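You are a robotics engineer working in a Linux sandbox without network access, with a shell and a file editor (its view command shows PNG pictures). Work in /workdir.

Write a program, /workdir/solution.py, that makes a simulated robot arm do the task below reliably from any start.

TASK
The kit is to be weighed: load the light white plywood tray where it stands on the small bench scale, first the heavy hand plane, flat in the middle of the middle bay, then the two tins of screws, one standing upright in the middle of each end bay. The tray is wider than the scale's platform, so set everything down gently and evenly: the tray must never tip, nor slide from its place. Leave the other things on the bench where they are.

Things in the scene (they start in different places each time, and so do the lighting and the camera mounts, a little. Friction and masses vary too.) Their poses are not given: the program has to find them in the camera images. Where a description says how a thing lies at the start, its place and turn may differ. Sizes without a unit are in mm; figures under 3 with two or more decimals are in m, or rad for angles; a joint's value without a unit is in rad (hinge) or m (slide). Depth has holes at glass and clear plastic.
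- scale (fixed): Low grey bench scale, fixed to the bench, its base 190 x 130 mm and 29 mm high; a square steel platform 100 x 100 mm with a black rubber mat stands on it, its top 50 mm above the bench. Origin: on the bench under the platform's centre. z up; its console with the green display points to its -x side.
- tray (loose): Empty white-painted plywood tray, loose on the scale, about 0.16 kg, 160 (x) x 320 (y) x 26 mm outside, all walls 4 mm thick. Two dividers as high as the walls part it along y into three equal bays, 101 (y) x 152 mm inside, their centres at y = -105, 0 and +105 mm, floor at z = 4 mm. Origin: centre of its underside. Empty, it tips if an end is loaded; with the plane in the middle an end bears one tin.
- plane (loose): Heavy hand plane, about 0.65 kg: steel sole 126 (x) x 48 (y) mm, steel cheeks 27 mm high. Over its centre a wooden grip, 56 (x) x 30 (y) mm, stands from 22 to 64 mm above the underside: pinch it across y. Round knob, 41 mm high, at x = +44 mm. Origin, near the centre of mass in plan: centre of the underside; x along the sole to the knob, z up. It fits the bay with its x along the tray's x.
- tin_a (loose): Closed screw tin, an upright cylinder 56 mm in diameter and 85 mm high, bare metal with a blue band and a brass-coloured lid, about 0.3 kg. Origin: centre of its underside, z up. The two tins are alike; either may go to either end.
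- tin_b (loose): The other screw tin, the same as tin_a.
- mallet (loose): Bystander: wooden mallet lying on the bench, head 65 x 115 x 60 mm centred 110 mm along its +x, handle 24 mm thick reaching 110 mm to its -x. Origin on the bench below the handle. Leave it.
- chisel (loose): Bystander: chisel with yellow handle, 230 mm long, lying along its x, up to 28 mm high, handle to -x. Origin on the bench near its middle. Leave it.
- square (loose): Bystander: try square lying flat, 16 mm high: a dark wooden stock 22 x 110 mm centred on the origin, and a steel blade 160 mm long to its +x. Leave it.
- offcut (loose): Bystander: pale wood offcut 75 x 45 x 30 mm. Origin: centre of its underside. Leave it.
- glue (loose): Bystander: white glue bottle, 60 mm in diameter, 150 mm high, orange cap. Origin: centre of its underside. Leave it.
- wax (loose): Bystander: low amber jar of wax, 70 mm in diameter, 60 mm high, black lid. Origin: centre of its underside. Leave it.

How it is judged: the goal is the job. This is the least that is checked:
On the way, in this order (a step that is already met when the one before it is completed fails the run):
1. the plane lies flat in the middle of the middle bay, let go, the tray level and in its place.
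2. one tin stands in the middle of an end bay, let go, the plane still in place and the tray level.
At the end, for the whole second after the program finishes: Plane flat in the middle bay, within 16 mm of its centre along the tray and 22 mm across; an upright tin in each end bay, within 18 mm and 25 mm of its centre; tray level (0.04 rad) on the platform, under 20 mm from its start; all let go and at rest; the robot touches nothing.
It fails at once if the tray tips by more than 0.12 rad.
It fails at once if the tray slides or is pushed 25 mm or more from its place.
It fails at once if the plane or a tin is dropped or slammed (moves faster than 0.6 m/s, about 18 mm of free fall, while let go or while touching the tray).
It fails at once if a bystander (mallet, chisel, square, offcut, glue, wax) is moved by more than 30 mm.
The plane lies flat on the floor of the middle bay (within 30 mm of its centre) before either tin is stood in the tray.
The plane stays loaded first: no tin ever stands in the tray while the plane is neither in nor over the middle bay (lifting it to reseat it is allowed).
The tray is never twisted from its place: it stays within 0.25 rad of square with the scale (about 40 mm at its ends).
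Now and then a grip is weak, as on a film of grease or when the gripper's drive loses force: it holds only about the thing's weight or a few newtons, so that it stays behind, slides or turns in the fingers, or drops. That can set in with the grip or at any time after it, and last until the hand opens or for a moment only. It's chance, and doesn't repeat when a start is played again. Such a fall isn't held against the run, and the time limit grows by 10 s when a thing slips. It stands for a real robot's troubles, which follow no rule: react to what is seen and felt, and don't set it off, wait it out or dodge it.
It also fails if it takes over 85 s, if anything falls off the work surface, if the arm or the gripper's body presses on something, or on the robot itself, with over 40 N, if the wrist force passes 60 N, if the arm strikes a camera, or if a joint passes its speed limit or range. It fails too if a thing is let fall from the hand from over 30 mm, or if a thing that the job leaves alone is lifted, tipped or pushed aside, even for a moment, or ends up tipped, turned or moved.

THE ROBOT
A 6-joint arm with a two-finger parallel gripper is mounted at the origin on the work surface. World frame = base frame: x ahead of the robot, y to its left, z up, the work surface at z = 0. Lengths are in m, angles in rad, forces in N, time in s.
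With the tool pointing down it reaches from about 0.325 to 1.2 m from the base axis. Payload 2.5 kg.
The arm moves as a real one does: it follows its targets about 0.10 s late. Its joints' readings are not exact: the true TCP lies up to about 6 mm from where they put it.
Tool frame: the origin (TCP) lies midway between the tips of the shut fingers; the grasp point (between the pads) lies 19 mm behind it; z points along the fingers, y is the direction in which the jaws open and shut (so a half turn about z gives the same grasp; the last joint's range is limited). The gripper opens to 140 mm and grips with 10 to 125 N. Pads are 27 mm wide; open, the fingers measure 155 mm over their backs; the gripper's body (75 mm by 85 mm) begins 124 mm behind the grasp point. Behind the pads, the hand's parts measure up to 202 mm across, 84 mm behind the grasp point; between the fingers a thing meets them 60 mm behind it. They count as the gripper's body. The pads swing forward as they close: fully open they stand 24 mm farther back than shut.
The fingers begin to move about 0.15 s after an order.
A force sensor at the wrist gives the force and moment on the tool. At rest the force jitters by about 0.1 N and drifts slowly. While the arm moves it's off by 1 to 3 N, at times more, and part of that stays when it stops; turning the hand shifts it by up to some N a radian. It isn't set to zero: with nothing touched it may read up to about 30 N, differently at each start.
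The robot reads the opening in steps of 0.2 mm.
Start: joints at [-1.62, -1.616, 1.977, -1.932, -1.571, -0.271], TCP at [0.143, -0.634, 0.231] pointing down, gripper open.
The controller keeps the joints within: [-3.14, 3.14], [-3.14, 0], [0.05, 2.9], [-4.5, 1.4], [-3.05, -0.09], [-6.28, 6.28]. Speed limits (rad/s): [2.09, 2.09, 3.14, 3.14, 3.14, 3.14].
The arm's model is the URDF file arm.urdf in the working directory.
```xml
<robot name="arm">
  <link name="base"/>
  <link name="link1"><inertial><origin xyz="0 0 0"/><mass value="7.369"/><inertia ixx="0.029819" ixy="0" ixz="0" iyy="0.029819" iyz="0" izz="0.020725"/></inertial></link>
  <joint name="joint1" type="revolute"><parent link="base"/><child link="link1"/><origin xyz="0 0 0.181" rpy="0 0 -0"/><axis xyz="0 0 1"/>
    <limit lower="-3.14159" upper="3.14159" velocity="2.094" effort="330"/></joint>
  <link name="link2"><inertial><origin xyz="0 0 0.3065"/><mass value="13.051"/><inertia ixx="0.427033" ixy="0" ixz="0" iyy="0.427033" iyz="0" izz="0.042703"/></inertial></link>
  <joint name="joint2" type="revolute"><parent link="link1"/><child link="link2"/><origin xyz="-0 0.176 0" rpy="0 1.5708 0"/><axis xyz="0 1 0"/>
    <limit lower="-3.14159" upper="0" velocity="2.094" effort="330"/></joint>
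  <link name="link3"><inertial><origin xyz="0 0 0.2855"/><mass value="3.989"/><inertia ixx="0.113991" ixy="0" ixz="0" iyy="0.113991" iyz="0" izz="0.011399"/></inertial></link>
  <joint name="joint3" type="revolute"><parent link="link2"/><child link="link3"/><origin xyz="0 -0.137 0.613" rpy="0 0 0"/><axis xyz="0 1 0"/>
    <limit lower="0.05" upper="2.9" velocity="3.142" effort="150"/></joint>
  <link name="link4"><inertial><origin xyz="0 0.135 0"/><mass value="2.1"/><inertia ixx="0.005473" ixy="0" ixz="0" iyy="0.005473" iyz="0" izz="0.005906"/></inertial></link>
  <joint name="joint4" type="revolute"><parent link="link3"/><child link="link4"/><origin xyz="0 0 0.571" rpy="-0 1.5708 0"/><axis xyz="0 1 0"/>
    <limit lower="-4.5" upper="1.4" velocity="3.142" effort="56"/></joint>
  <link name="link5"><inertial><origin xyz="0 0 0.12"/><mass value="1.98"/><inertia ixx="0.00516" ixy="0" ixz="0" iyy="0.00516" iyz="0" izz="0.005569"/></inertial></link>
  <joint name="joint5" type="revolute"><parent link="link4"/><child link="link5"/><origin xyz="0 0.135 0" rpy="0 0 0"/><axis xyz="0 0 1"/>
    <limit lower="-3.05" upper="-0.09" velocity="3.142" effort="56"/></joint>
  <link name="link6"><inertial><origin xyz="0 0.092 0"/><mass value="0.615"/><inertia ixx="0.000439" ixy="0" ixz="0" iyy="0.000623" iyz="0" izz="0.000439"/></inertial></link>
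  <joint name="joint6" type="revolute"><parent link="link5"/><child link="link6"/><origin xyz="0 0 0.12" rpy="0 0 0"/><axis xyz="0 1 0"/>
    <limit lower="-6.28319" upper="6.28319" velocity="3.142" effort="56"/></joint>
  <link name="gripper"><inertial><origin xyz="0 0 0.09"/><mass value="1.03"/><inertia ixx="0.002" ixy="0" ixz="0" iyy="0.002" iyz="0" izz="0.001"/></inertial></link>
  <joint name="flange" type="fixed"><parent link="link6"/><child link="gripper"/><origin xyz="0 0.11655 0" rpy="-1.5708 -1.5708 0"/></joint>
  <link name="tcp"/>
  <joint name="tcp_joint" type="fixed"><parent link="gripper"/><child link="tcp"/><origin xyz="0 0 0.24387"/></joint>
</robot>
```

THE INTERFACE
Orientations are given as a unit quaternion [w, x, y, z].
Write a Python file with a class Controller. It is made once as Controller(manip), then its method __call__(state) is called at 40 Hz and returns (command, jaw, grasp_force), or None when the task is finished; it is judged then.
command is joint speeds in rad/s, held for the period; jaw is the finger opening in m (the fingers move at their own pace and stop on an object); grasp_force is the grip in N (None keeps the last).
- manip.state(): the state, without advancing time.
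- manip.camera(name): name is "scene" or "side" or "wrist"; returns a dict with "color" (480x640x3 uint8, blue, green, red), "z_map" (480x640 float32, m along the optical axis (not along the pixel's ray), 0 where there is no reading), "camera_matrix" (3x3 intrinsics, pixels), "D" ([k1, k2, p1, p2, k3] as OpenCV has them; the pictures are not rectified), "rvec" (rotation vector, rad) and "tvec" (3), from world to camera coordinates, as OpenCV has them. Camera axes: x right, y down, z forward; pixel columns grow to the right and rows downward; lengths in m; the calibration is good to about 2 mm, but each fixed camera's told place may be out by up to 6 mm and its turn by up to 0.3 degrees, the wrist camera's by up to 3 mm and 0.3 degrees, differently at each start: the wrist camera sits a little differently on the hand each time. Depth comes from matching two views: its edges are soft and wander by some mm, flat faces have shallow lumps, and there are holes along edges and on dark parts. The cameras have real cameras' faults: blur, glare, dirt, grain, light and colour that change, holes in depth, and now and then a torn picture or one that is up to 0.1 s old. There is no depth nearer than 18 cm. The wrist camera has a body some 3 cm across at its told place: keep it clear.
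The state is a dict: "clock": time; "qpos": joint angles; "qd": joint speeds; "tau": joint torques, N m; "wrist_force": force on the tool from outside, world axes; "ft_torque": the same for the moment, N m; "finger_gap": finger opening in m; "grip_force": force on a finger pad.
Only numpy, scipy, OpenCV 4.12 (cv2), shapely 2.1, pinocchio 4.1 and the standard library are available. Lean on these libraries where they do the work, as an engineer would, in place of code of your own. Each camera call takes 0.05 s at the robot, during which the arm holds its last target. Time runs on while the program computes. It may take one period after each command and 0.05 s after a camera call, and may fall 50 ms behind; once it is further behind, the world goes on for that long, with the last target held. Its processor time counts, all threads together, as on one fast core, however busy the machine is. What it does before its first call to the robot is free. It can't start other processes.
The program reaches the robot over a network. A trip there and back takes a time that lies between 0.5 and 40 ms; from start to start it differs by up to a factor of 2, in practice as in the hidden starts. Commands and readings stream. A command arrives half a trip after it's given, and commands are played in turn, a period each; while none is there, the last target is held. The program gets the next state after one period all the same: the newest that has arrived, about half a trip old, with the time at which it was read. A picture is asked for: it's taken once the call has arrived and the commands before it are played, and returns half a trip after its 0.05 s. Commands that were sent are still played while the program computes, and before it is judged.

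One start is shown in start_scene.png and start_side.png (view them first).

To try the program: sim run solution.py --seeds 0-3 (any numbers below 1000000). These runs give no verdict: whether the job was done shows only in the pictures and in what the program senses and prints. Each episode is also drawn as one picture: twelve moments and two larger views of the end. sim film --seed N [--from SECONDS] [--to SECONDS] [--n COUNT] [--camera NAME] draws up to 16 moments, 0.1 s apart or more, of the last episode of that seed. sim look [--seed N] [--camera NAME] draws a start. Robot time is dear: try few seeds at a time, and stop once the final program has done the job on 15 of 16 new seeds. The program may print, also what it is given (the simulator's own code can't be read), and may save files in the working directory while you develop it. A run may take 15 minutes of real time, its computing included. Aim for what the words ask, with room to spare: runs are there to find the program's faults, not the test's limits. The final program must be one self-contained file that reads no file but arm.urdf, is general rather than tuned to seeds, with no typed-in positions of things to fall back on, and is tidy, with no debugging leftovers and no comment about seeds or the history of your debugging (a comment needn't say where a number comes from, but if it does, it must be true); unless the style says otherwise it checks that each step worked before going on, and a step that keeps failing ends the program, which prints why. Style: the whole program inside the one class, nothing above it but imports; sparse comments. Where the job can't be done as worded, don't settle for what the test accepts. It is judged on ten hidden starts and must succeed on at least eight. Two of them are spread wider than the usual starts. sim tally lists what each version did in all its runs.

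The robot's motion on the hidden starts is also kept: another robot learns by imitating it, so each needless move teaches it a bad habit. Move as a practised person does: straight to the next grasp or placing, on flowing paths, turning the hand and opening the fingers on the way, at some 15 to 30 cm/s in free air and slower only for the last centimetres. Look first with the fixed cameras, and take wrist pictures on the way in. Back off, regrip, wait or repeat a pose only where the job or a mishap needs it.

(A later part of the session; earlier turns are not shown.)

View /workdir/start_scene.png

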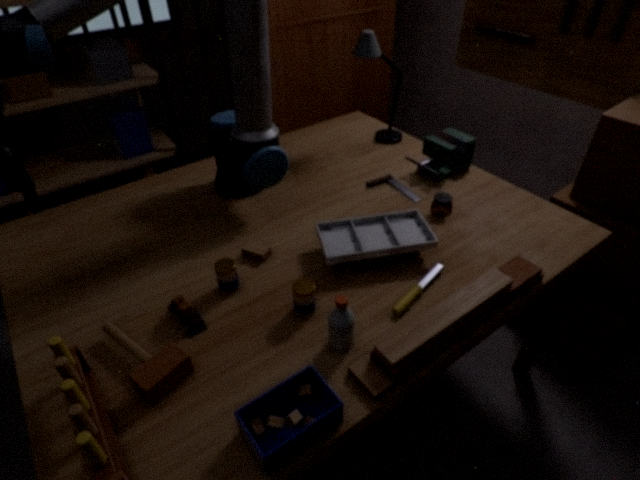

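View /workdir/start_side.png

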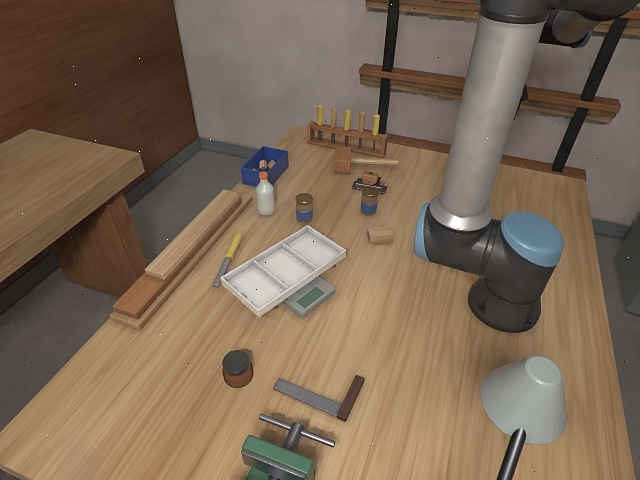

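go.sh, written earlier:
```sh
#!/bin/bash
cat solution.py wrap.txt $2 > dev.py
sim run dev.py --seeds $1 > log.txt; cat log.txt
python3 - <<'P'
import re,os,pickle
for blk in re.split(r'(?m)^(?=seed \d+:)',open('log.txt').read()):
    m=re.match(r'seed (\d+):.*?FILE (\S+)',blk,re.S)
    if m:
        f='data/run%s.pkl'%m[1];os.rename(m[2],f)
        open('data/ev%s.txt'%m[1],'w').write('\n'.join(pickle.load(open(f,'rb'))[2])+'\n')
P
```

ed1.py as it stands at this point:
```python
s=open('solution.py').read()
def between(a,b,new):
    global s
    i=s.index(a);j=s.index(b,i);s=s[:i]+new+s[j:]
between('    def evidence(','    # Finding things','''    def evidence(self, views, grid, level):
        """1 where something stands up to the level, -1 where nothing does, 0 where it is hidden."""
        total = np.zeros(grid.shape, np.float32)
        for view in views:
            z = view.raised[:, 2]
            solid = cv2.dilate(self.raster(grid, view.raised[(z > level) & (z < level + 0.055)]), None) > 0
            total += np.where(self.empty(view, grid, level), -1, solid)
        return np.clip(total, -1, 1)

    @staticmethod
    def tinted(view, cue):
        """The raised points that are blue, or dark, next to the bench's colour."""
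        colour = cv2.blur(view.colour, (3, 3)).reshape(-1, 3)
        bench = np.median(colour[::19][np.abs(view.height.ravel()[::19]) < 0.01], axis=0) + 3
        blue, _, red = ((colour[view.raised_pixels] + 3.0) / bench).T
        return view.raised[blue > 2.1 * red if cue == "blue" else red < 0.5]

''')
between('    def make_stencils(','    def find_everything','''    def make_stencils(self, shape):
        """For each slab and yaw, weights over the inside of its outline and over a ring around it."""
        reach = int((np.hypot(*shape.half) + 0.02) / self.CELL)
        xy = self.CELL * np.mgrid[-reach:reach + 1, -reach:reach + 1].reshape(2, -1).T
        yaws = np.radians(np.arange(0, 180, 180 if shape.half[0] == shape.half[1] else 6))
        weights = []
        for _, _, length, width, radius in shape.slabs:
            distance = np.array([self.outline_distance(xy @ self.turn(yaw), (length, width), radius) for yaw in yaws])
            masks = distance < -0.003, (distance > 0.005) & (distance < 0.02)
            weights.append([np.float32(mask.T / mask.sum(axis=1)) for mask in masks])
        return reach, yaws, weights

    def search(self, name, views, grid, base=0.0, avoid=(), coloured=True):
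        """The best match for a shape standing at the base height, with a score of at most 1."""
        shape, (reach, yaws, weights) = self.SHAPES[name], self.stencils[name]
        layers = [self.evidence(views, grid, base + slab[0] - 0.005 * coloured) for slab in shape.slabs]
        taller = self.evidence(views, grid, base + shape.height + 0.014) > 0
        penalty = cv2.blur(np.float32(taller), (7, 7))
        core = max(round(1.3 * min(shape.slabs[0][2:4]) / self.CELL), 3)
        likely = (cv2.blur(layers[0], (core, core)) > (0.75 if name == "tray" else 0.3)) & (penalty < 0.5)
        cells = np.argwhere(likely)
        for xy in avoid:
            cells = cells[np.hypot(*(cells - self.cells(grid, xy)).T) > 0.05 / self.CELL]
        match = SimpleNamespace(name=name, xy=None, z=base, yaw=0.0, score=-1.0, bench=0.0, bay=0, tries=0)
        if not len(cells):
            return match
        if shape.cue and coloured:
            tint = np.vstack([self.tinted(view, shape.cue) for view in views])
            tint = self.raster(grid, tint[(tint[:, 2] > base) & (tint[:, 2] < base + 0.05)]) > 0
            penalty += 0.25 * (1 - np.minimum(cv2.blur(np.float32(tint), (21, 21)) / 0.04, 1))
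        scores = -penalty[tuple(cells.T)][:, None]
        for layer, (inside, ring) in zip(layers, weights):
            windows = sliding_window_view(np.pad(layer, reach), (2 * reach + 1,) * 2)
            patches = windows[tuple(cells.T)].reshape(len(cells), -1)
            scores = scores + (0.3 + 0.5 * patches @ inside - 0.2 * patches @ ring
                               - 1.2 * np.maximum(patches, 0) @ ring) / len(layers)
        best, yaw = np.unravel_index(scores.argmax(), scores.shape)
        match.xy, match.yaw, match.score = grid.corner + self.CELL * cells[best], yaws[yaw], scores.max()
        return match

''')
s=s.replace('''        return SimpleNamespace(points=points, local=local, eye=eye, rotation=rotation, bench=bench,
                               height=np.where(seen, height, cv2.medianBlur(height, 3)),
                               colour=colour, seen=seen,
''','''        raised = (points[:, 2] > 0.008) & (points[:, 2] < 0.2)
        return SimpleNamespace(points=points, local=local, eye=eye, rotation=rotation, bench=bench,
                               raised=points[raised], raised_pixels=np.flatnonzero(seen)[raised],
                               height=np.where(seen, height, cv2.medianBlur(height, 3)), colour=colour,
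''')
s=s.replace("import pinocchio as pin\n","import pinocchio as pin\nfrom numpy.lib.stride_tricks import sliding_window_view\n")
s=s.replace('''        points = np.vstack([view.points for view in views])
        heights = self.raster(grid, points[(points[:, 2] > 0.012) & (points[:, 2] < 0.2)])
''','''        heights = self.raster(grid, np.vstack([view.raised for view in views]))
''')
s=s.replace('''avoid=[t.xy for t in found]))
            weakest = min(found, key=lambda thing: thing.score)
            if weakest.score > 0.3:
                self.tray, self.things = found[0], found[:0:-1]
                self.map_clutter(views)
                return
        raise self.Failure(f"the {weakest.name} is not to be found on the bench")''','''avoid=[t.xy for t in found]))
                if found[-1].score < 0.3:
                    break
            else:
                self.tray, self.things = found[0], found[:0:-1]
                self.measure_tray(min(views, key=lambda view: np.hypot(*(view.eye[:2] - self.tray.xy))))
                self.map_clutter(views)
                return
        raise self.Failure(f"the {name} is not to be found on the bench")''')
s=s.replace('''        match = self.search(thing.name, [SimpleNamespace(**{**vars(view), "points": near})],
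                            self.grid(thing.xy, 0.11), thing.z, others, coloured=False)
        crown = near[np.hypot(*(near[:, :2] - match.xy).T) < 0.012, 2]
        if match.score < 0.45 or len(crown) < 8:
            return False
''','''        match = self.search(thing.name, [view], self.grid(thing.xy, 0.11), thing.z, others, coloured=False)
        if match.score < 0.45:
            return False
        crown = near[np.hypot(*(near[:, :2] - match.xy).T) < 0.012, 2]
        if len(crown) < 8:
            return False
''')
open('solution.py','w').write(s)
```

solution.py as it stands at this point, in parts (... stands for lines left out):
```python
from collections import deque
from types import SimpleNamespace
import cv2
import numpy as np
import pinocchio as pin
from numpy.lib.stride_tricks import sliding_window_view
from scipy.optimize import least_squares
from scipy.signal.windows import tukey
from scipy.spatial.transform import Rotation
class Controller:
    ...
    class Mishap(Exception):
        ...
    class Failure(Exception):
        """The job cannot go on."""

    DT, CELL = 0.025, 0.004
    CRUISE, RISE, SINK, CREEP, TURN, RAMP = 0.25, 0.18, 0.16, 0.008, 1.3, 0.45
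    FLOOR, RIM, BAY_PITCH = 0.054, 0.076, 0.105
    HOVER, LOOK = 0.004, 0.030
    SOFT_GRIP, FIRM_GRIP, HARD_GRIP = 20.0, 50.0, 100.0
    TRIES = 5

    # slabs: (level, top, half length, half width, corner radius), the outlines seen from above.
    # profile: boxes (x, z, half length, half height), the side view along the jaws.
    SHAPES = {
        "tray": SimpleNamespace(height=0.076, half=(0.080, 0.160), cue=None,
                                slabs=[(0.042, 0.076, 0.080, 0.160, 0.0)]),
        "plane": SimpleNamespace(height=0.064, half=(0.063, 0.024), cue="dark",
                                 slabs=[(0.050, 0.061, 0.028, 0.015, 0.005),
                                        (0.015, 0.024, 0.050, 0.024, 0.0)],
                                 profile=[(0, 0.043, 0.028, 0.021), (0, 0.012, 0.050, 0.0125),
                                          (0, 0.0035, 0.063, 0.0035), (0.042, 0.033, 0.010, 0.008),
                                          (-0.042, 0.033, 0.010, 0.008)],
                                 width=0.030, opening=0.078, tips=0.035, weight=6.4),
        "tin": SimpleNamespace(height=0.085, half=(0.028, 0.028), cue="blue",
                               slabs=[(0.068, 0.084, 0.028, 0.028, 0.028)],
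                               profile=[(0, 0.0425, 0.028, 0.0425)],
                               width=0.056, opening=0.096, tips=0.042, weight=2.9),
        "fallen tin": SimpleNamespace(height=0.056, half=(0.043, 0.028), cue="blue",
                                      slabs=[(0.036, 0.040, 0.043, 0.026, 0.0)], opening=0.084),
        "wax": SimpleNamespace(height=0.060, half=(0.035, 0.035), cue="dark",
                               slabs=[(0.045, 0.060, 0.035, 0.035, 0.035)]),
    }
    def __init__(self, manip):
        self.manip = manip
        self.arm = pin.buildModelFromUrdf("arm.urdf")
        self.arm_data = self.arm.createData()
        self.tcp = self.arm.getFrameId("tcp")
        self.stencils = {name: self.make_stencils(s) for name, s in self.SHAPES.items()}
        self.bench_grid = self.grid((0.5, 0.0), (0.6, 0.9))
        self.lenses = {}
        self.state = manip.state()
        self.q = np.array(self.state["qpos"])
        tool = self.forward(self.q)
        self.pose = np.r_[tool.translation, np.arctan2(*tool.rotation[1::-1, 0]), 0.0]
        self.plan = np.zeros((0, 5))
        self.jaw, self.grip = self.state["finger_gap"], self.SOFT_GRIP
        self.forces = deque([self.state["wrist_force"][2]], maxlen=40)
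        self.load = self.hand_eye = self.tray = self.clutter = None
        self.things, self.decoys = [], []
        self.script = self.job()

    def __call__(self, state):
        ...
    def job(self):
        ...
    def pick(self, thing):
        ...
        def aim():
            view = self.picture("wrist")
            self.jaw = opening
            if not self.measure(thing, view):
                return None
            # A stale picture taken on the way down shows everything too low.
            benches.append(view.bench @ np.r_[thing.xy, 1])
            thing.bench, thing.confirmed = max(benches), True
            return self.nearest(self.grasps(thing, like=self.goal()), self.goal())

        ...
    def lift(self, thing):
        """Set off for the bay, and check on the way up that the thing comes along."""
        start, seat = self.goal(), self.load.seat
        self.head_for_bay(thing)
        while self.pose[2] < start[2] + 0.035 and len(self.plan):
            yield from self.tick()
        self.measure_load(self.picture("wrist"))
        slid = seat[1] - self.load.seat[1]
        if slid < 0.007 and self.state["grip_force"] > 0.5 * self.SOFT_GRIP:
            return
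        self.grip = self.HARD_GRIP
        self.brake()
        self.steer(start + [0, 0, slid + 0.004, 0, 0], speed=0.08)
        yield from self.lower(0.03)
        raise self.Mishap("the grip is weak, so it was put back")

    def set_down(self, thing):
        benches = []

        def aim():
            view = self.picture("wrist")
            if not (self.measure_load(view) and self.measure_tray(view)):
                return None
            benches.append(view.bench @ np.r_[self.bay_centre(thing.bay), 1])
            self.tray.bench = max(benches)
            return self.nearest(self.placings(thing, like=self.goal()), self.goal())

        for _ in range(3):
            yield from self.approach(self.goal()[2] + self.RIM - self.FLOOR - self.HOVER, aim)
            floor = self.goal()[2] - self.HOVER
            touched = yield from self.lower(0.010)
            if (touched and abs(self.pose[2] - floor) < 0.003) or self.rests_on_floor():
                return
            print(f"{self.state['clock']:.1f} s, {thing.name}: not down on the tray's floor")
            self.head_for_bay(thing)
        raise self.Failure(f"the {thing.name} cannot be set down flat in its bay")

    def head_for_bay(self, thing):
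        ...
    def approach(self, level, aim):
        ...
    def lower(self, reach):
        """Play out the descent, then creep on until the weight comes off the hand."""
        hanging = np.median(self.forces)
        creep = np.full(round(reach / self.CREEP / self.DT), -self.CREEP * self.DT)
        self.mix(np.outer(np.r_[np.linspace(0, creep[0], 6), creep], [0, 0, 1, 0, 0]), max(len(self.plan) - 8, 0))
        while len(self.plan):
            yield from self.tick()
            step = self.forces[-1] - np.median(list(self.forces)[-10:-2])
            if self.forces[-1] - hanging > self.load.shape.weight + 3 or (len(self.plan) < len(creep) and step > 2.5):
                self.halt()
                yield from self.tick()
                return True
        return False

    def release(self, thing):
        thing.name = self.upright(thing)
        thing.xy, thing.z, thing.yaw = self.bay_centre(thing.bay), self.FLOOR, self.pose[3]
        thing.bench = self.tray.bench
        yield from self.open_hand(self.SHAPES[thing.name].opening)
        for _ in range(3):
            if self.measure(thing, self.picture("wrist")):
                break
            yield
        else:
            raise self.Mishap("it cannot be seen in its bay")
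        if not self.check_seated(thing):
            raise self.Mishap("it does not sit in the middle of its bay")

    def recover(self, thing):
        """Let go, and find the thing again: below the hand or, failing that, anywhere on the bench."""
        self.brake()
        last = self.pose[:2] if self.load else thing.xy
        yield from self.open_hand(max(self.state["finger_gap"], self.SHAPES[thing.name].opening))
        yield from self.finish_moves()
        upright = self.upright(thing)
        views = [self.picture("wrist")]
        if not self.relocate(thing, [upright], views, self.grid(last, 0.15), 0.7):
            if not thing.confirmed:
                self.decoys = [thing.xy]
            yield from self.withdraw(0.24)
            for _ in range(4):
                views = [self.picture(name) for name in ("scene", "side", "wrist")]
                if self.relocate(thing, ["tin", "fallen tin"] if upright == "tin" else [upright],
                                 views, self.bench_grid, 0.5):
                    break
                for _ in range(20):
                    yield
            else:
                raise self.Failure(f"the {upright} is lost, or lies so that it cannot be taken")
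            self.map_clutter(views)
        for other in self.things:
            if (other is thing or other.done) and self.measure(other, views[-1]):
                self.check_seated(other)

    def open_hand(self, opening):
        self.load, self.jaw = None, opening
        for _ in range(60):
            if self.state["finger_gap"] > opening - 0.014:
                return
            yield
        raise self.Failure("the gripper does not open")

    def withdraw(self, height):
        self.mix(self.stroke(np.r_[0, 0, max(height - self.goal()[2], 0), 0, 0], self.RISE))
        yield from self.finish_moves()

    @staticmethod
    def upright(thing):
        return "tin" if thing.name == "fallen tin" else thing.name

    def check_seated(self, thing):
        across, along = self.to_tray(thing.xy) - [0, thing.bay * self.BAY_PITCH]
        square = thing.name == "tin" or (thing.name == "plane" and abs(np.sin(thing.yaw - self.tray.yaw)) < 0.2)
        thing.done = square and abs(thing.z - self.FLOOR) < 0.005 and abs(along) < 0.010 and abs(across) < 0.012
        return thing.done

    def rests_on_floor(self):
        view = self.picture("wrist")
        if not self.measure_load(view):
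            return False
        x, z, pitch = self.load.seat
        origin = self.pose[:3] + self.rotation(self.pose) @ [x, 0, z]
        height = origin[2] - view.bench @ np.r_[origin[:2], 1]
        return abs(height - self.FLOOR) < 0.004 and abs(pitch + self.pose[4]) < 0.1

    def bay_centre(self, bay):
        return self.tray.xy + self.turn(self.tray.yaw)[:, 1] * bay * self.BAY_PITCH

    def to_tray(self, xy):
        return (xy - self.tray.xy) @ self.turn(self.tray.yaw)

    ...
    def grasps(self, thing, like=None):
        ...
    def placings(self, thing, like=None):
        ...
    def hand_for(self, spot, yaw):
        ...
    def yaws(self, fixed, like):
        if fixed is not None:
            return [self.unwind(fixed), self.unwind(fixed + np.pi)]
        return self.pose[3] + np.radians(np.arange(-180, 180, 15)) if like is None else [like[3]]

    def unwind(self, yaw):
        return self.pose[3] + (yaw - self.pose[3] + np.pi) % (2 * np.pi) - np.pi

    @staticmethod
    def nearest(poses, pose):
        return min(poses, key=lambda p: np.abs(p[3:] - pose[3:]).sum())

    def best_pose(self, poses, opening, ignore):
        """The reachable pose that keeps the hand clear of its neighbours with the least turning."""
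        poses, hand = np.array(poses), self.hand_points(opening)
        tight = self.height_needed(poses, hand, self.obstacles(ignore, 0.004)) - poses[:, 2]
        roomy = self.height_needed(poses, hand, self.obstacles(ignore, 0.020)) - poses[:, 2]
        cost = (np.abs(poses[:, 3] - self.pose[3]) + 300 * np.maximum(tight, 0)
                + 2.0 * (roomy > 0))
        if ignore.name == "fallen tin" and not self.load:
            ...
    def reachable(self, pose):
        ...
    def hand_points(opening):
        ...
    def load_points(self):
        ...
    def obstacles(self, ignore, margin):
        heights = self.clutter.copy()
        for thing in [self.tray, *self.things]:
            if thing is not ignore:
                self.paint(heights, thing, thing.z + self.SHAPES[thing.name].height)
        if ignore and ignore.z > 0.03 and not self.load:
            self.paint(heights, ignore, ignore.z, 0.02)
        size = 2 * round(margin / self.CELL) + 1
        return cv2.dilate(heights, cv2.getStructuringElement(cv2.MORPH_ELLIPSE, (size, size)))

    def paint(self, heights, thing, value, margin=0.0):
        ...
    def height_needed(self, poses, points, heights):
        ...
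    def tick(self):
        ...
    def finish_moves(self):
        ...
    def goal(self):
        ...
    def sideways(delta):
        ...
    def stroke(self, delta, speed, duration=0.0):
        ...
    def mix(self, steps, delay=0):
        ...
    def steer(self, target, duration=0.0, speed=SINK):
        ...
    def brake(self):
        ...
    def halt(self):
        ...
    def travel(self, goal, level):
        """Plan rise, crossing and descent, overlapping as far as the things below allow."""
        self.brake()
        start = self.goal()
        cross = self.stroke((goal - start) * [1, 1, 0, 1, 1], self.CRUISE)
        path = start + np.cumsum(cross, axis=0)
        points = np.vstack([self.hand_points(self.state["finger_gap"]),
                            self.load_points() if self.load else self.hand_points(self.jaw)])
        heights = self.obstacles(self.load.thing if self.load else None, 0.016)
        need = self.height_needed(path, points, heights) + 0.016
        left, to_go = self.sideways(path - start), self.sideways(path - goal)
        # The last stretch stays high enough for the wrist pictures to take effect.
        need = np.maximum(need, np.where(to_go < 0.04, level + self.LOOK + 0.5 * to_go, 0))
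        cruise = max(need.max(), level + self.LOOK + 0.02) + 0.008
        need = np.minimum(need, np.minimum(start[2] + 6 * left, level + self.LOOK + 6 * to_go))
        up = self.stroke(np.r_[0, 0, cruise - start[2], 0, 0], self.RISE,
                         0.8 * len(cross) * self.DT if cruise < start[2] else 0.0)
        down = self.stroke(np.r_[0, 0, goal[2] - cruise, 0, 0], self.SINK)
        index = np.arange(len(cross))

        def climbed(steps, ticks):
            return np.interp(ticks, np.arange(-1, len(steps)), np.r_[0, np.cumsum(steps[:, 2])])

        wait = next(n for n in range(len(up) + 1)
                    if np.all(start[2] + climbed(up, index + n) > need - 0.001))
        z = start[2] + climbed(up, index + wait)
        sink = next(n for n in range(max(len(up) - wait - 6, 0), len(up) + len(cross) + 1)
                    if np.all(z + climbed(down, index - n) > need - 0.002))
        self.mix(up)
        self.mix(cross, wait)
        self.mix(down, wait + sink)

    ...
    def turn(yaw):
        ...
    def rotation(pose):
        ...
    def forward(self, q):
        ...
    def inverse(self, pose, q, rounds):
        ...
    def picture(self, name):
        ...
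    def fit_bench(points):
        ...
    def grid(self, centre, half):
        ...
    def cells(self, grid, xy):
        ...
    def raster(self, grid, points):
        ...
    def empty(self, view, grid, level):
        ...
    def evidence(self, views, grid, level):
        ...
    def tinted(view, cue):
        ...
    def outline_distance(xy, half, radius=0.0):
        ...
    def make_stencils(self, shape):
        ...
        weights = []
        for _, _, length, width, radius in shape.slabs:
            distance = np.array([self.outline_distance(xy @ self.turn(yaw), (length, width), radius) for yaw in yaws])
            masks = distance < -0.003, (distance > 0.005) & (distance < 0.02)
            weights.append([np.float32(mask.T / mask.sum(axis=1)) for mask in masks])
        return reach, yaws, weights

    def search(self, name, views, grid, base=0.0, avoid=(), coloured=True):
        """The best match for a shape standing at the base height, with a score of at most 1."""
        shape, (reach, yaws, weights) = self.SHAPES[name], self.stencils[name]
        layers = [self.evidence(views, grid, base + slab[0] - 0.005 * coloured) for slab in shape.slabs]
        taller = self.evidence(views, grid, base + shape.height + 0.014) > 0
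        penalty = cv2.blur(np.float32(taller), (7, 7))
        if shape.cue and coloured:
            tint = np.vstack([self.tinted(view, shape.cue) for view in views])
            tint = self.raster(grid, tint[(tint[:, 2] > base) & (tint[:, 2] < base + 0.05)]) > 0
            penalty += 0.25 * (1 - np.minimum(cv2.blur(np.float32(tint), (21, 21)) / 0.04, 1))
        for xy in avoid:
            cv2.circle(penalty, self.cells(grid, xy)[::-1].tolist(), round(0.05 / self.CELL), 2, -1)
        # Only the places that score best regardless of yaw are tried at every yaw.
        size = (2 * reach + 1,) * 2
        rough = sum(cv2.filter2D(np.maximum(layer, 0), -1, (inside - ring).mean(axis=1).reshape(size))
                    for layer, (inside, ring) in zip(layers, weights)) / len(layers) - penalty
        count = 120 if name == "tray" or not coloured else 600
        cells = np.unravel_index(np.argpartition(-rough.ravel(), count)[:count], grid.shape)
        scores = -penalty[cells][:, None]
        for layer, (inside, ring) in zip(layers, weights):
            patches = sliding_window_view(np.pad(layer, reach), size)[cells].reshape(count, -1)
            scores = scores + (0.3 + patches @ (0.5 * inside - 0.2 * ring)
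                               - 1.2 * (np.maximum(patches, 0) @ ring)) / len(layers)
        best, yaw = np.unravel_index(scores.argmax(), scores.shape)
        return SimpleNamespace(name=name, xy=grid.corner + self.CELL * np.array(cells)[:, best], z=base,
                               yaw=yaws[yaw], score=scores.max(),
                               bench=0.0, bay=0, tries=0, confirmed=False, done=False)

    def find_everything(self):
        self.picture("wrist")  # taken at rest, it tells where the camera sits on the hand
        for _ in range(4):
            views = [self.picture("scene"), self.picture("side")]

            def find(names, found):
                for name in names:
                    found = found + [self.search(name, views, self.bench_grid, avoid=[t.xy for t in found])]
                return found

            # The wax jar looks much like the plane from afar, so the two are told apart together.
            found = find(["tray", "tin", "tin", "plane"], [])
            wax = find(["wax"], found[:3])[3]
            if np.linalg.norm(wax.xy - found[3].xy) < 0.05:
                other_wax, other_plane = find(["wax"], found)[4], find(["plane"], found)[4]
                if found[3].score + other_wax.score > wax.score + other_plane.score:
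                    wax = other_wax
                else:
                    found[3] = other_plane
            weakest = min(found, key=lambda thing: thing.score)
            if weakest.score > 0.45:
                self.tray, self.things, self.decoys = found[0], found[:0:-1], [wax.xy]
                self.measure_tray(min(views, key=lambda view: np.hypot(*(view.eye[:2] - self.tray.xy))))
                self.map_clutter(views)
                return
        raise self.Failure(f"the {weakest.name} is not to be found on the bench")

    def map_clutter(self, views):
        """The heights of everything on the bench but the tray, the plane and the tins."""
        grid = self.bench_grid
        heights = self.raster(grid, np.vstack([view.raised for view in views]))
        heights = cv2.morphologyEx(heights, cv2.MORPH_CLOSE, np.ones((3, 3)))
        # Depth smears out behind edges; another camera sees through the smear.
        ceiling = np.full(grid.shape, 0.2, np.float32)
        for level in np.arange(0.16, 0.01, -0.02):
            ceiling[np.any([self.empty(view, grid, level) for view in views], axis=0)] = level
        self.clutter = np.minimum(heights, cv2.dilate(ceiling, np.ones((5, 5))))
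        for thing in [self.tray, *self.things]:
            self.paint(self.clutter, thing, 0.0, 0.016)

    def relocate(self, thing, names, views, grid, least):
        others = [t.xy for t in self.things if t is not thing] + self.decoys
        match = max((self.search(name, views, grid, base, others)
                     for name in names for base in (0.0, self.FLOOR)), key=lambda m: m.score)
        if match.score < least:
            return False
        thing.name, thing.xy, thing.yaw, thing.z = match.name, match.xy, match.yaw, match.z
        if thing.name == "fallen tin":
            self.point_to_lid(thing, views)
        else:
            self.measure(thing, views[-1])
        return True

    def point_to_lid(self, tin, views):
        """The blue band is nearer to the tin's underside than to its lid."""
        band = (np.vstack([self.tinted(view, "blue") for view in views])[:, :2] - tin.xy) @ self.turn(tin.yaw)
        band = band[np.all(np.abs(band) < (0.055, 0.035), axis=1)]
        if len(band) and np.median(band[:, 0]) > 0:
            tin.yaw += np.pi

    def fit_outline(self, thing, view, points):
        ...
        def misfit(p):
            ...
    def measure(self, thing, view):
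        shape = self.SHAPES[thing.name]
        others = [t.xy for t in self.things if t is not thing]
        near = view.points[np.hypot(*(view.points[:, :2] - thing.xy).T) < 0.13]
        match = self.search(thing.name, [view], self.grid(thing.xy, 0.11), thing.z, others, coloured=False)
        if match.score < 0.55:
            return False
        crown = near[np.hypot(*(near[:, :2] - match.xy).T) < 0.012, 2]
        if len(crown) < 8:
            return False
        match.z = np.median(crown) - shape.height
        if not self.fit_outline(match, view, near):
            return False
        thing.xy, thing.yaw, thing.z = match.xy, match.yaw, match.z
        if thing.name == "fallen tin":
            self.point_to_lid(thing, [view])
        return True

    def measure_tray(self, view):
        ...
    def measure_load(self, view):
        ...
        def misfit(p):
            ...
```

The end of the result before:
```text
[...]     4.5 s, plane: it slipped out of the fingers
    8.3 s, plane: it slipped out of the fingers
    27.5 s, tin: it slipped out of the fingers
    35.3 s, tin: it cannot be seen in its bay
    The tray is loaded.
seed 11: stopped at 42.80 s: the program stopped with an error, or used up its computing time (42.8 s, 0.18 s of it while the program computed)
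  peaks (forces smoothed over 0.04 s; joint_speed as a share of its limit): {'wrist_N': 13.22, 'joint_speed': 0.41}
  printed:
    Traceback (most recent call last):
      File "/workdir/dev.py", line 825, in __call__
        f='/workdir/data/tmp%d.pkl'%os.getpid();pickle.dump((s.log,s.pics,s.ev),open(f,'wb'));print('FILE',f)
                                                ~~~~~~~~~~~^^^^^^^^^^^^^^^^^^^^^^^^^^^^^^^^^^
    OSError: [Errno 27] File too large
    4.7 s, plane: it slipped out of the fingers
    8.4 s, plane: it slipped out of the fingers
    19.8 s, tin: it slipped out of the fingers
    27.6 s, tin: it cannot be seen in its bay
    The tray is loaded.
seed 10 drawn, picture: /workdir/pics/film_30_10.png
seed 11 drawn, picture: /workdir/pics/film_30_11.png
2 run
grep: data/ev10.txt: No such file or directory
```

```bash
cd /workdir; rm -f data/tmp*; python3 - <<'E'
s=open('wrap.txt').read()
s=s.replace("s.pics.append((s.state['clock'],n,c,","s.pics.append((s.state['clock'],n,c,").replace("pickle.dump((s.log,s.pics,s.ev),open(f,'wb'))","pickle.dump((s.log,[(t,n,dict(c,color=cv2.imencode('.jpg',c['color'])[1],z_map=np.uint16(np.clip(c['z_map'],0,6)*1e4)),p,q) for t,n,c,p,q in s.pics],s.ev),open(f,'wb'))")
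open('wrap.txt','w').write(s)
s=open('go.sh').read()
s=s.replace("os.rename(m[2],f)","import cv2,numpy as np;a,b,e=pickle.load(open(m[2],'rb'));os.remove(m[2]);pickle.dump((a,[(t,n,dict(c,color=cv2.imdecode(c['color'],1),z_map=np.float32(c['z_map'])/1e4),p,q) for t,n,c,p,q in b],e),open(f,'wb'))")
open('go.sh','w').write(s)
E
sim film --seed 11 --from 23.5 --to 29 --n 12 --camera wrist; sim tally | tail -3
```

View /workdir/pics/film_30_11.png

```text
picture: /workdir/pics/part_0_11.png
version 6, dev.py: 6 runs, on seeds 4-9; peak wrist force 14 N, highest fall 0 mm, largest shift of a thing to be left alone 0 mm
version 7, dev.py: 2 runs, on seeds 10-11; peak wrist force 13 N, highest fall 96 mm, largest shift of a thing to be left alone 93 mm
The program as it stands hasn't run.
```

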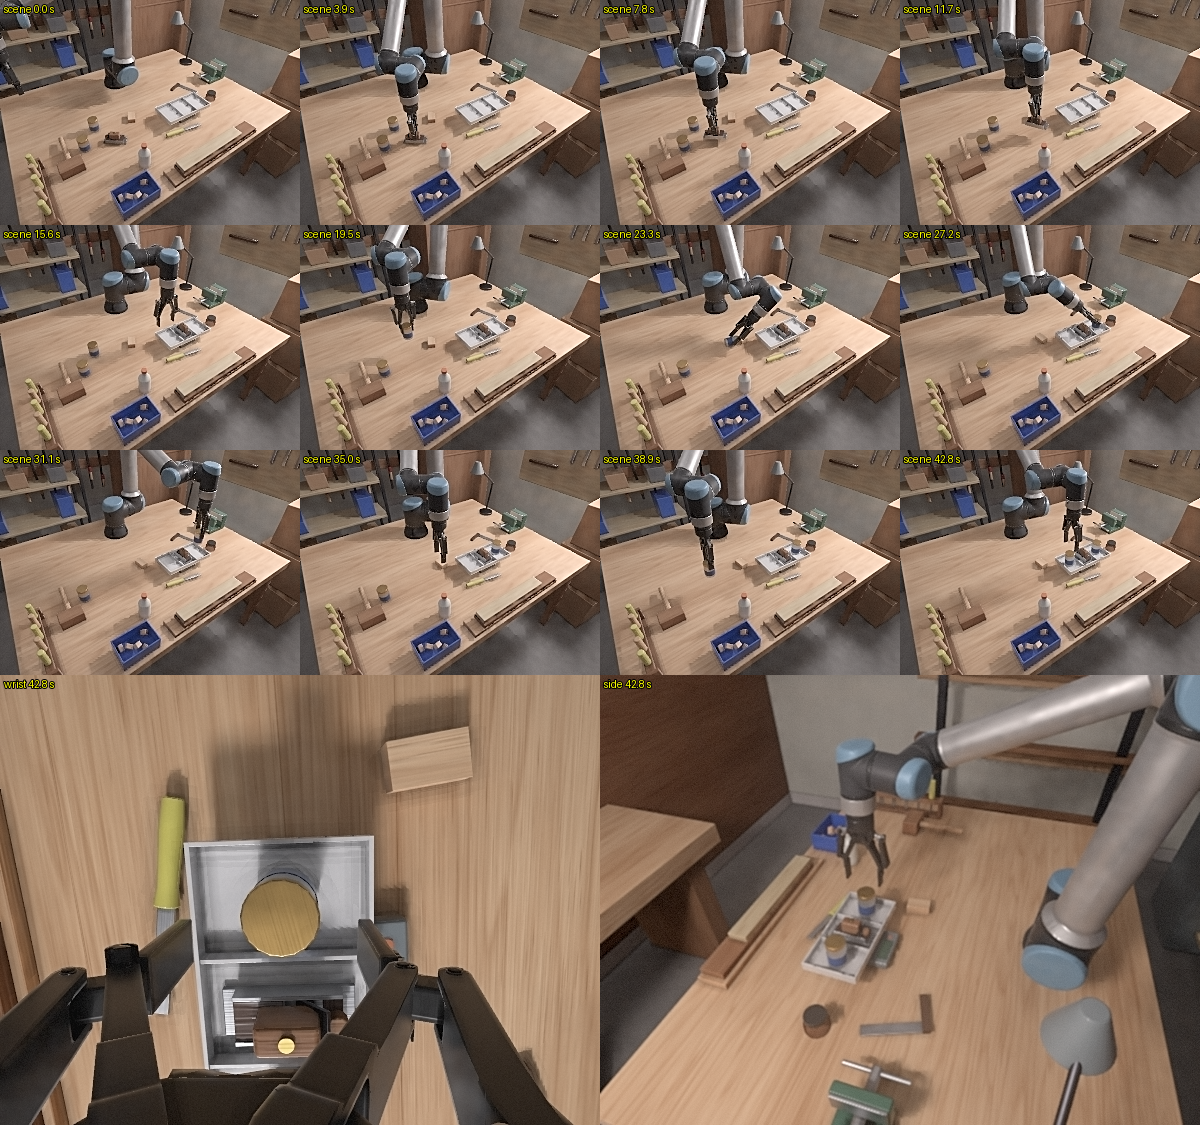

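```bash
cd /workdir; cp pics/part_0_11.png w.png; sim film --seed 11 --from 19.4 --to 24.4 --n 16 --camera side; sim film --seed 10 --from 27 --to 37 --n 16 --camera side; ls pics | tail -4
```

```text
picture: /workdir/pics/part_1_11.png
picture: /workdir/pics/part_2_10.png
film_30_11.png
part_0_11.png
part_1_11.png
part_2_10.png
```

View /workdir/pics/part_1_11.png

View /workdir/pics/part_2_10.png

View /workdir/pics/part_0_11.png

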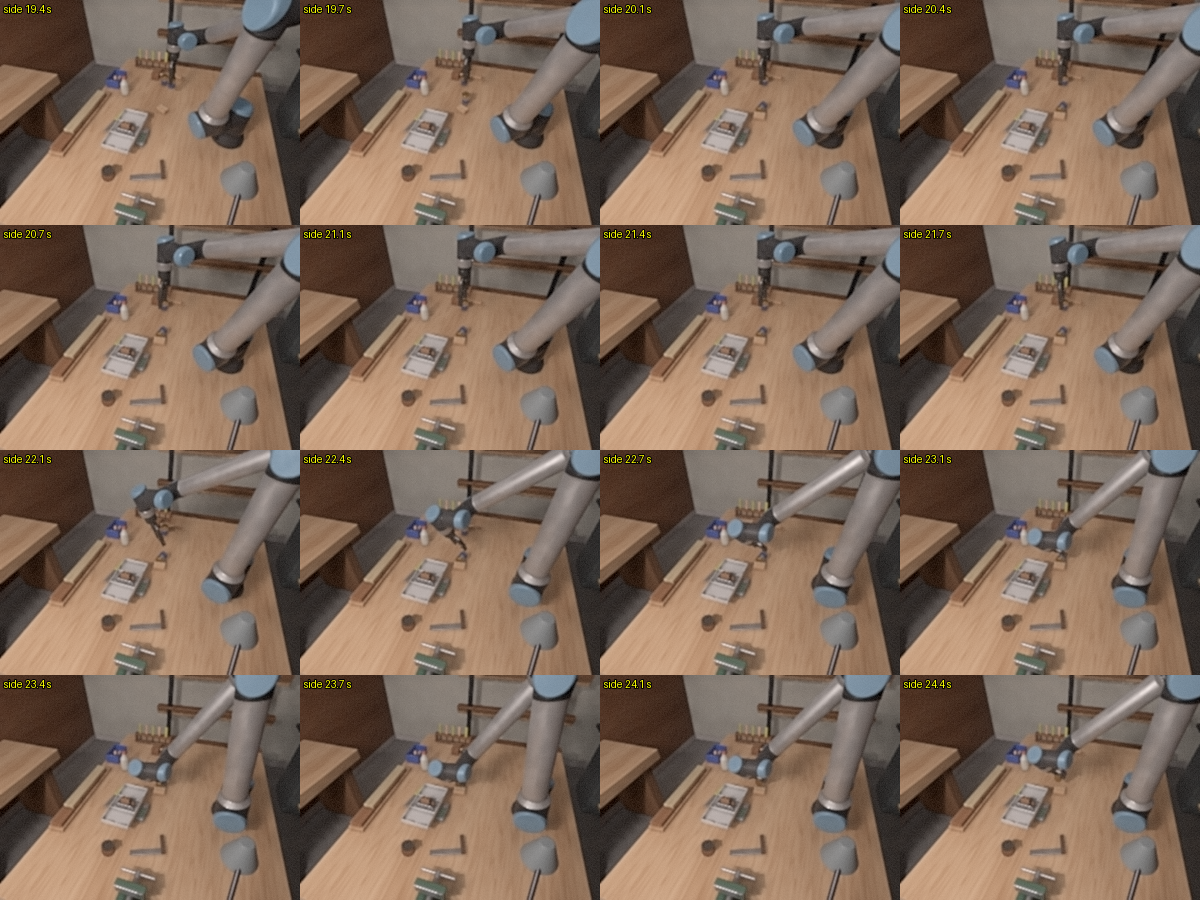

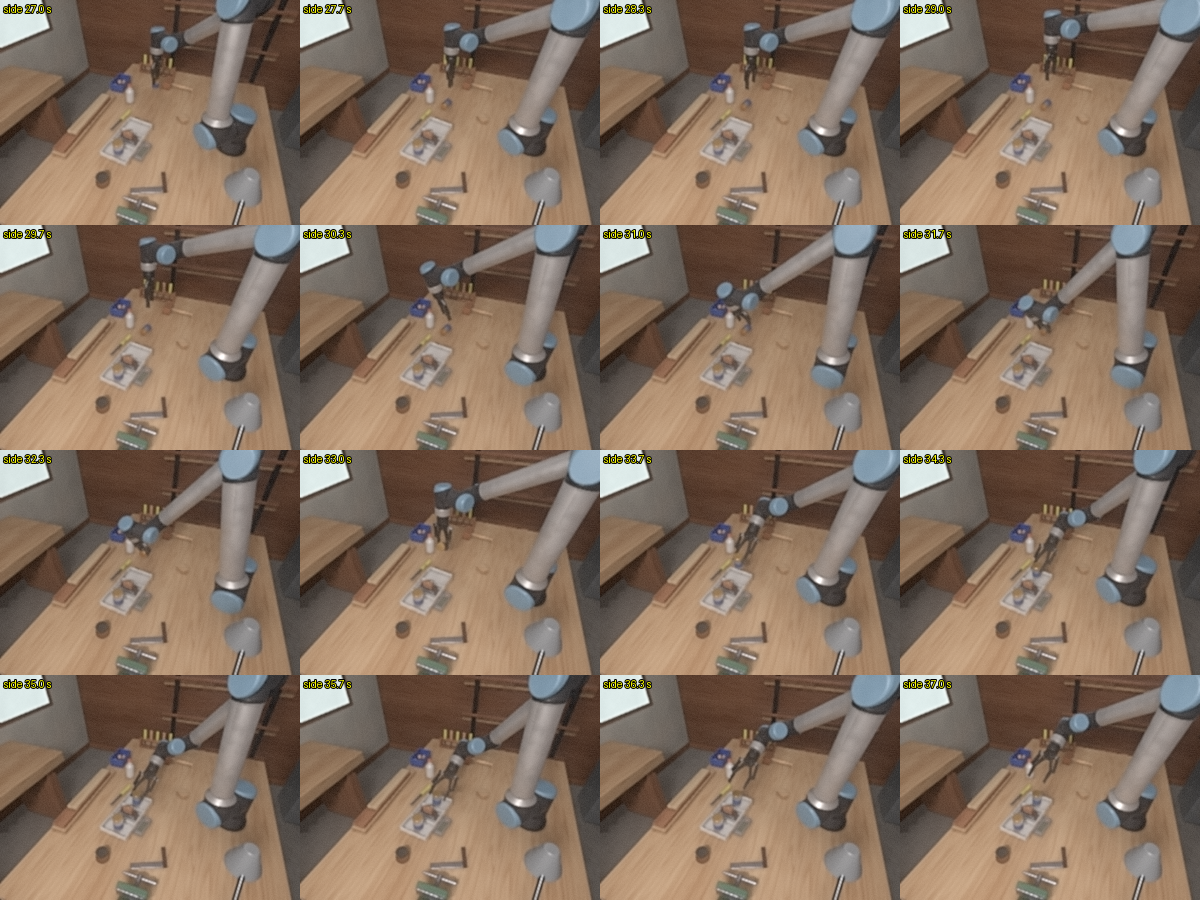

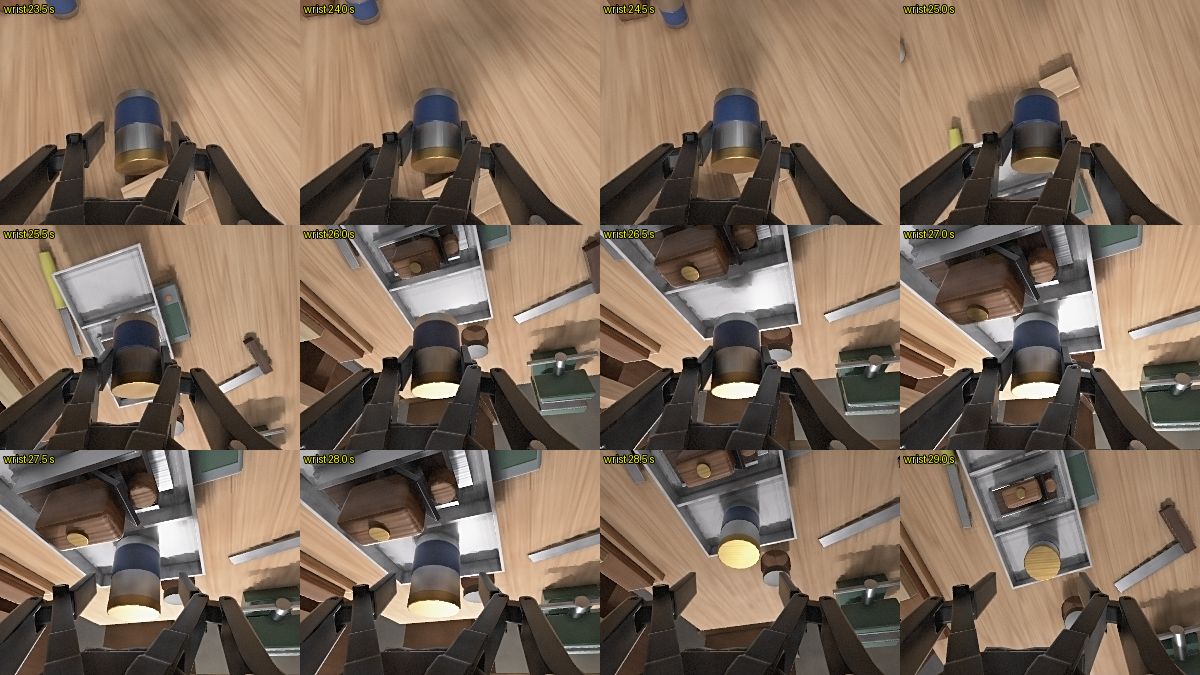

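```bash
cd /workdir; cat ed2.py - > e.py <<'E'
between('''            view = self.picture("wrist")
            self.jaw = opening''','''            return self.nearest(self.grasps''','''            view = self.picture("wrist")
            self.jaw = opening
            thing.bench = self.bench_level(view, thing.xy, benches)
            if not self.measure(thing, view):
                return None
''')
between('''        self.measure_load(self.picture("wrist"))
        slid''','''    def set_down''','''        self.measure_load(self.picture("wrist"))
        slid = seat[1] - self.load.seat[1]
        if slid > 0.003:
            self.grip = self.HARD_GRIP
        if slid < 0.007 and self.state["grip_force"] > 0.5 * self.SOFT_GRIP:
            return
        self.brake()
        yield from self.finish_moves()
        self.measure_load(self.picture("wrist"))
        above = max(seat[1] - self.load.seat[1], 0) + self.HOVER
        self.steer(np.r_[start[:2], min(start[2] + above, self.pose[2]), start[3:]], speed=0.08)
        yield from self.lower(min(above + 0.002, 0.010))
        raise self.Mishap("the grip is weak, so it was put back")

''')
between('''            if not (self.measure_load(view) and self.measure_tray''','''            return self.nearest(self.placings''','''            self.tray.bench = self.bench_level(view, self.bay_centre(thing.bay), benches)
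            self.tray.confirmed |= self.measure_tray(view)
            if not (self.measure_load(view) and self.tray.confirmed):
                return None
''')
rep('''            step = self.forces[-1] - np.median(list(self.forces)[-10:-2])
            if self.forces[-1] - hanging > self.load.shape.weight + 3 or (len(self.plan) < len(creep) and step > 2.5):
''','''            relief, weight = self.forces[-1] - hanging, self.load.shape.weight
            step = self.forces[-1] - np.median(list(self.forces)[-10:-2])
            creeping = len(self.plan) < len(creep)
            if relief > weight + 3 or (creeping and (step > 2.5 or relief > weight / 2 + 2)):
''')
rep('''        for _ in range(3):
            if self.measure(thing, self.picture("wrist")):''','''        if abs(self.pose[4]) > 0.3:
            # A leaning hand cannot see the thing's top from close by.
            yield from self.withdraw(self.pose[2] + 0.08)
        for _ in range(3):
            if self.measure(thing, self.picture("wrist")):''')
between('''        upright = self.upright(thing)
        views''','''    def open_hand''','''        upright = self.upright(thing)
        views = [self.picture("wrist")]
        if not self.relocate(thing, [upright], views, self.grid(last, 0.15), 0.7):
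            yield from self.withdraw(0.24)
            for _ in range(4):
                views = [self.picture(name) for name in ("scene", "side", "wrist")]
                if self.relocate(thing, ["tin", "fallen tin"] if upright == "tin" else [upright],
                                 views, self.bench_grid, 0.5):
                    break
                for _ in range(20):
                    yield
            else:
                raise self.Failure(f"the {upright} is lost, or lies so that it cannot be taken")
            self.map_clutter(views)
        tins = self.things[1:]
        if thing.bay * self.to_tray(thing.xy)[1] < -0.06 and thing.z > 0.03 and not any(t.done for t in tins):
            tins[0].bay, tins[1].bay = tins[1].bay, tins[0].bay
        for other in self.things:
            if (other is thing or other.done) and self.measure(other, views[-1]):
                self.check_seated(other)

''')
rep('''    def bay_centre(''','''    @staticmethod
    def bench_level(view, xy, history):
        """The higher of the last two readings: a stale picture on the way down reads too low."""
        history.append(view.bench @ np.r_[xy, 1])
        return max(history[-2:])

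    def bay_centre(''')
between('''        if ignore and ignore.z > 0.03''','''        size = 2 * round''','')
rep("cruise = max(need.max(), level + self.LOOK + 0.02) + 0.008","cruise = need.max() + 0.008")
rep("self.things, self.decoys = [], []","self.things = []")
rep("self.tray, self.things, self.decoys = found[0], found[:0:-1], [wax.xy]","self.tray, self.things = found[0], found[:0:-1]")
rep('''                if found[3].score + other_wax.score > wax.score + other_plane.score:
                    wax = other_wax
                else:
''','''                if wax.score + other_plane.score > found[3].score + other_wax.score:
''')
rep("self.load = self.hand_eye = self.tray = self.clutter = None","self.clutter = np.zeros(self.bench_grid.shape, np.float32)\n        self.load = self.hand_eye = self.tray = None")
rep("self.clutter = np.minimum(heights, cv2.dilate(ceiling, np.ones((5, 5))))","self.clutter = np.maximum(self.clutter, np.minimum(heights, cv2.dilate(ceiling, np.ones((5, 5)))))")
rep("avoid=(), coloured=True):","avoid=(), coloured=True, taken=0.0):")
rep("penalty = cv2.blur(np.float32(taller), (7, 7))","penalty = cv2.blur(np.float32(taller + taken), (7, 7))")
between('''    def relocate(''','''        thing.name, thing.xy, thing.yaw, thing.z = match''','''    def relocate(self, thing, names, views, grid, least):
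        avoid, taken = [t.xy for t in self.things if t is not thing], 0.0
        if grid is self.bench_grid and thing.confirmed:
            taken = 0.4 * (self.clutter > 0.035)
        elif grid is self.bench_grid:
            avoid.append(thing.xy)
        matches = [self.search(name, views, grid, base, avoid, taken=taken)
                   for name in names for base in (0.0, self.FLOOR)]
        matches = [m for m in matches if m.score > least
                   and np.all(np.abs(self.to_tray(m.xy)) < self.SHAPES["tray"].half) == (m.z > 0)]
        if not matches:
            return False
        match = max(matches, key=lambda m: m.score)
''')
rep("if len(band) and np.median","if len(band) > 15 and np.median")
rep('''        thing.xy, thing.yaw, thing.z = match.xy, match.yaw, match.z
''','''        thing.xy, thing.z, thing.confirmed = match.xy, match.z, True
        thing.yaw += (match.yaw - thing.yaw + np.pi / 2) % np.pi - np.pi / 2
''')
rep("= 20.0, 50.0, 100.0","= 20.0, 40.0, 70.0")
open('solution.py','w').write(s)
E
python3 e.py
cat > injB.txt <<'E'
    # plane: slides during lift (put back), then slides late in the descent; far tin: slides in carry; near tin: drops 25 mm into the bay
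    def inject(s,st,r):
        L=s.load
        if not L: return r
        if not hasattr(L,'n'): L.n=0;L.k=0
        L.n+=1;t=L.thing;loose=(r[0],L.shape.width+.001,r[2])
        near=np.linalg.norm(s.pose[:2]-s.bay_centre(t.bay))<.01
        if near and s.pose[2]<.054+L.shape.tips+.062: L.k+=1
        if t.bay==0 and t.tries==1 and L.n<10: return loose
        if t.bay==0 and t.tries==2 and L.k in (1,): return loose
        if t.bay==1 and t.tries==1 and L.n in (40,): return loose
        if t.bay==-1 and t.tries==1 and 3<L.k<16: return loose
        return r
E
./go.sh 12-13 injB.txt; grep -v search data/ev12.txt | cut -c1-110; grep -E "load|LOWER|SEATED|False" data/ev13.txt; sim tally | tail -2
```

```text
seed 12: ran (29.26 s, 0.24 s of it while the program computed)
  peaks (forces smoothed over 0.04 s; joint_speed as a share of its limit): {'wrist_N': 8.77, 'joint_speed': 0.35}
  printed:
    6.3 s, plane: the grip is weak, so it was put back
    The tray is loaded.
    FILE /workdir/data/tmp422.pkl
seed 13: ran (33.01 s, 0.21 s of it while the program computed)
  peaks (forces smoothed over 0.04 s; joint_speed as a share of its limit): {'wrist_N': 12.99, 'joint_speed': 0.32}
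  printed:
    6.2 s, plane: the grip is weak, so it was put back
    19.1 s, tin: not down on the tray's floor
    20.9 s, tin: not down on the tray's floor
    The tray is loaded.
    FILE /workdir/data/tmp423.pkl
seed 12 drawn, picture: /workdir/pics/film_32_12.png
seed 13 drawn, picture: /workdir/pics/film_32_13.png
2 run
0.00 tray True [0.6447 0.2047] moved [0.7429 4.6955] yaw 2.8593 bench 0.0015
2.94 measure plane True [ 0.5216 -0.1782] moved [-6.4127  1.7645] yaw 0.7464 z 1e-04 bench 0.0003
3.29 measure plane True [ 0.5214 -0.1772] moved [-0.2194  1.0706] yaw 0.7641 z 0.0004 bench -0.0001
4.62 load True [-0.0015 -0.0525  0.0092]
4.95 load True [-0.0012 -0.0526  0.0155]
6.30 LOWER True -0.4399
6.72 measure plane True [ 0.5207 -0.1776] moved [1.3635 1.6065] yaw 0.7623 z 0.0003 bench 0.0
6.72 measure plane True [ 0.5207 -0.1775] moved [-0.0732  0.0705] yaw 0.7636 z 0.0004 bench 0.0
6.72 SEATED plane False [ 12.6936 401.6217] 0.0004
7.40 measure plane True [ 0.5209 -0.177 ] moved [0.2784 0.5003] yaw 0.7599 z 0.0005 bench 0.0
7.62 measure plane True [ 0.5211 -0.1772] moved [ 0.1434 -0.2239] yaw 0.7684 z 0.0004 bench 0.0
9.00 load True [-0.0011 -0.0357  0.0073]
11.03 tray True [0.6363 0.2065] moved [-8.4055  1.7863] yaw 2.8308 bench 0.0001
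11.03 load True [-0.0018 -0.0355  0.0153]
11.32 tray True [0.6362 0.2069] moved [-0.1569  0.4514] yaw 2.8317 bench 0.0001
11.32 load True [-0.0017 -0.0354  0.0159]
12.00 LOWER True 2.401
12.32 measure plane True [0.6329 0.2074] moved [-3.286  0.436] yaw -3.4581 z 0.0542 bench 0.0001
12.32 SEATED plane True [3.2624 0.587 ] 0.0542
13.97 measure tin True [ 0.5241 -0.0627] moved [-11.9427   5.2598] yaw -0.0 z 0.0002 bench 0.0001
14.30 measure tin True [ 0.5246 -0.0633] moved [ 0.5676 -0.5691] yaw -0.0 z 0.0002 bench 0.0001
15.68 load True [-0.0008 -0.0424 -0.0072]
17.43 tray True [0.6347 0.2055] moved [-1.4365 -1.4405] yaw 2.8363 bench 0.0
17.43 load True [-0.0007 -0.0425 -0.0106]
17.78 tray True [0.6347 0.2056] moved [-0.0802  0.1243] yaw 2.8366 bench 0.0001
17.78 load True [-0.0006 -0.0425 -0.011 ]
18.11 LOWER True 24.0669
18.11 load True [-0.0028 -0.067  -0.0081]
18.43 measure tin True [0.6677 0.3054] moved [ 1.473  -0.3899] yaw -3.1416 z 0.0541 bench -0.0
18.43 SEATED tin True [-1.5221 -0.0704] 0.0541
21.58 measure tin True [ 0.4922 -0.3496] moved [-3.8189  6.3744] yaw -0.0 z 0.0005 bench -0.0003
21.91 measure tin True [ 0.4928 -0.35  ] moved [ 0.6456 -0.4195] yaw -0.0 z 0.0003 bench -0.0001
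23.28 load True [-0.0006 -0.0423 -0.0037]
25.31 tray True [0.6376 0.2047] moved [ 2.9732 -0.908 ] yaw 2.833 bench 0.0004
25.31 load True [-0.0009 -0.043   0.0012]
25.66 tray True [0.6369 0.2043] moved [-0.7094 -0.3774] yaw 2.8313 bench 0.0002
25.66 load True [-0.0006 -0.0432 -0.0084]
26.66 LOWER True 0.0186
26.93 measure tin True [0.6039 0.1044] moved [-1.0055  0.0896] yaw -3.1416 z 0.0542 bench 0.0001
26.93 SEATED tin True [0.9848 0.2216] 0.0542
4.53 load True [-0.0014 -0.0526 -0.0021]
4.86 load True [-0.0017 -0.0527  0.013 ]
6.19 LOWER True -0.2499
6.62 SEATED plane False [-174.8894  446.3984] 0.0005
8.92 load True [-0.0008 -0.0357  0.009 ]
11.24 load True [-0.0015 -0.0355  0.0126]
11.57 load True [-0.0018 -0.0355  0.0154]
12.22 LOWER True 2.8437
12.54 SEATED plane True [ 3.3365 -1.7734] 0.0547
16.24 load True [-0.001  -0.0421 -0.0095]
18.24 load True [-0.0012 -0.0422 -0.0088]
18.64 load True [-0.0007 -0.0422 -0.0137]
19.10 LOWER True 12.302
19.10 load True [ 0.0024 -0.0653 -0.1469]
19.95 load True [ 0.0013 -0.0661 -0.1348]
20.25 load True [ 0.0019 -0.0663 -0.139 ]
20.85 LOWER True 3.9593
20.85 load True [ 0.0016 -0.0661 -0.1377]
21.57 load True [ 0.0013 -0.0661 -0.1342]
21.80 load True [ 0.0008 -0.066  -0.1266]
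22.43 LOWER True 4.0361
22.43 load True [ 0.0015 -0.0661 -0.1378]
22.75 SEATED tin True [-4.4771  7.32  ] 0.0544
27.35 load True [-0.0007 -0.0425  0.0063]
29.05 load True [-0.0004 -0.0435 -0.0002]
29.41 load True [-0.0005 -0.0435 -0.0012]
30.36 LOWER True 0.4566
30.63 SEATED tin True [ 1.6665 -0.1899] 0.0544
version 8, dev.py: 2 runs, on seeds 12-13; peak wrist force 13 N, highest fall 26 mm, largest shift of a thing to be left alone 0 mm
The program as it stands hasn't run.
```

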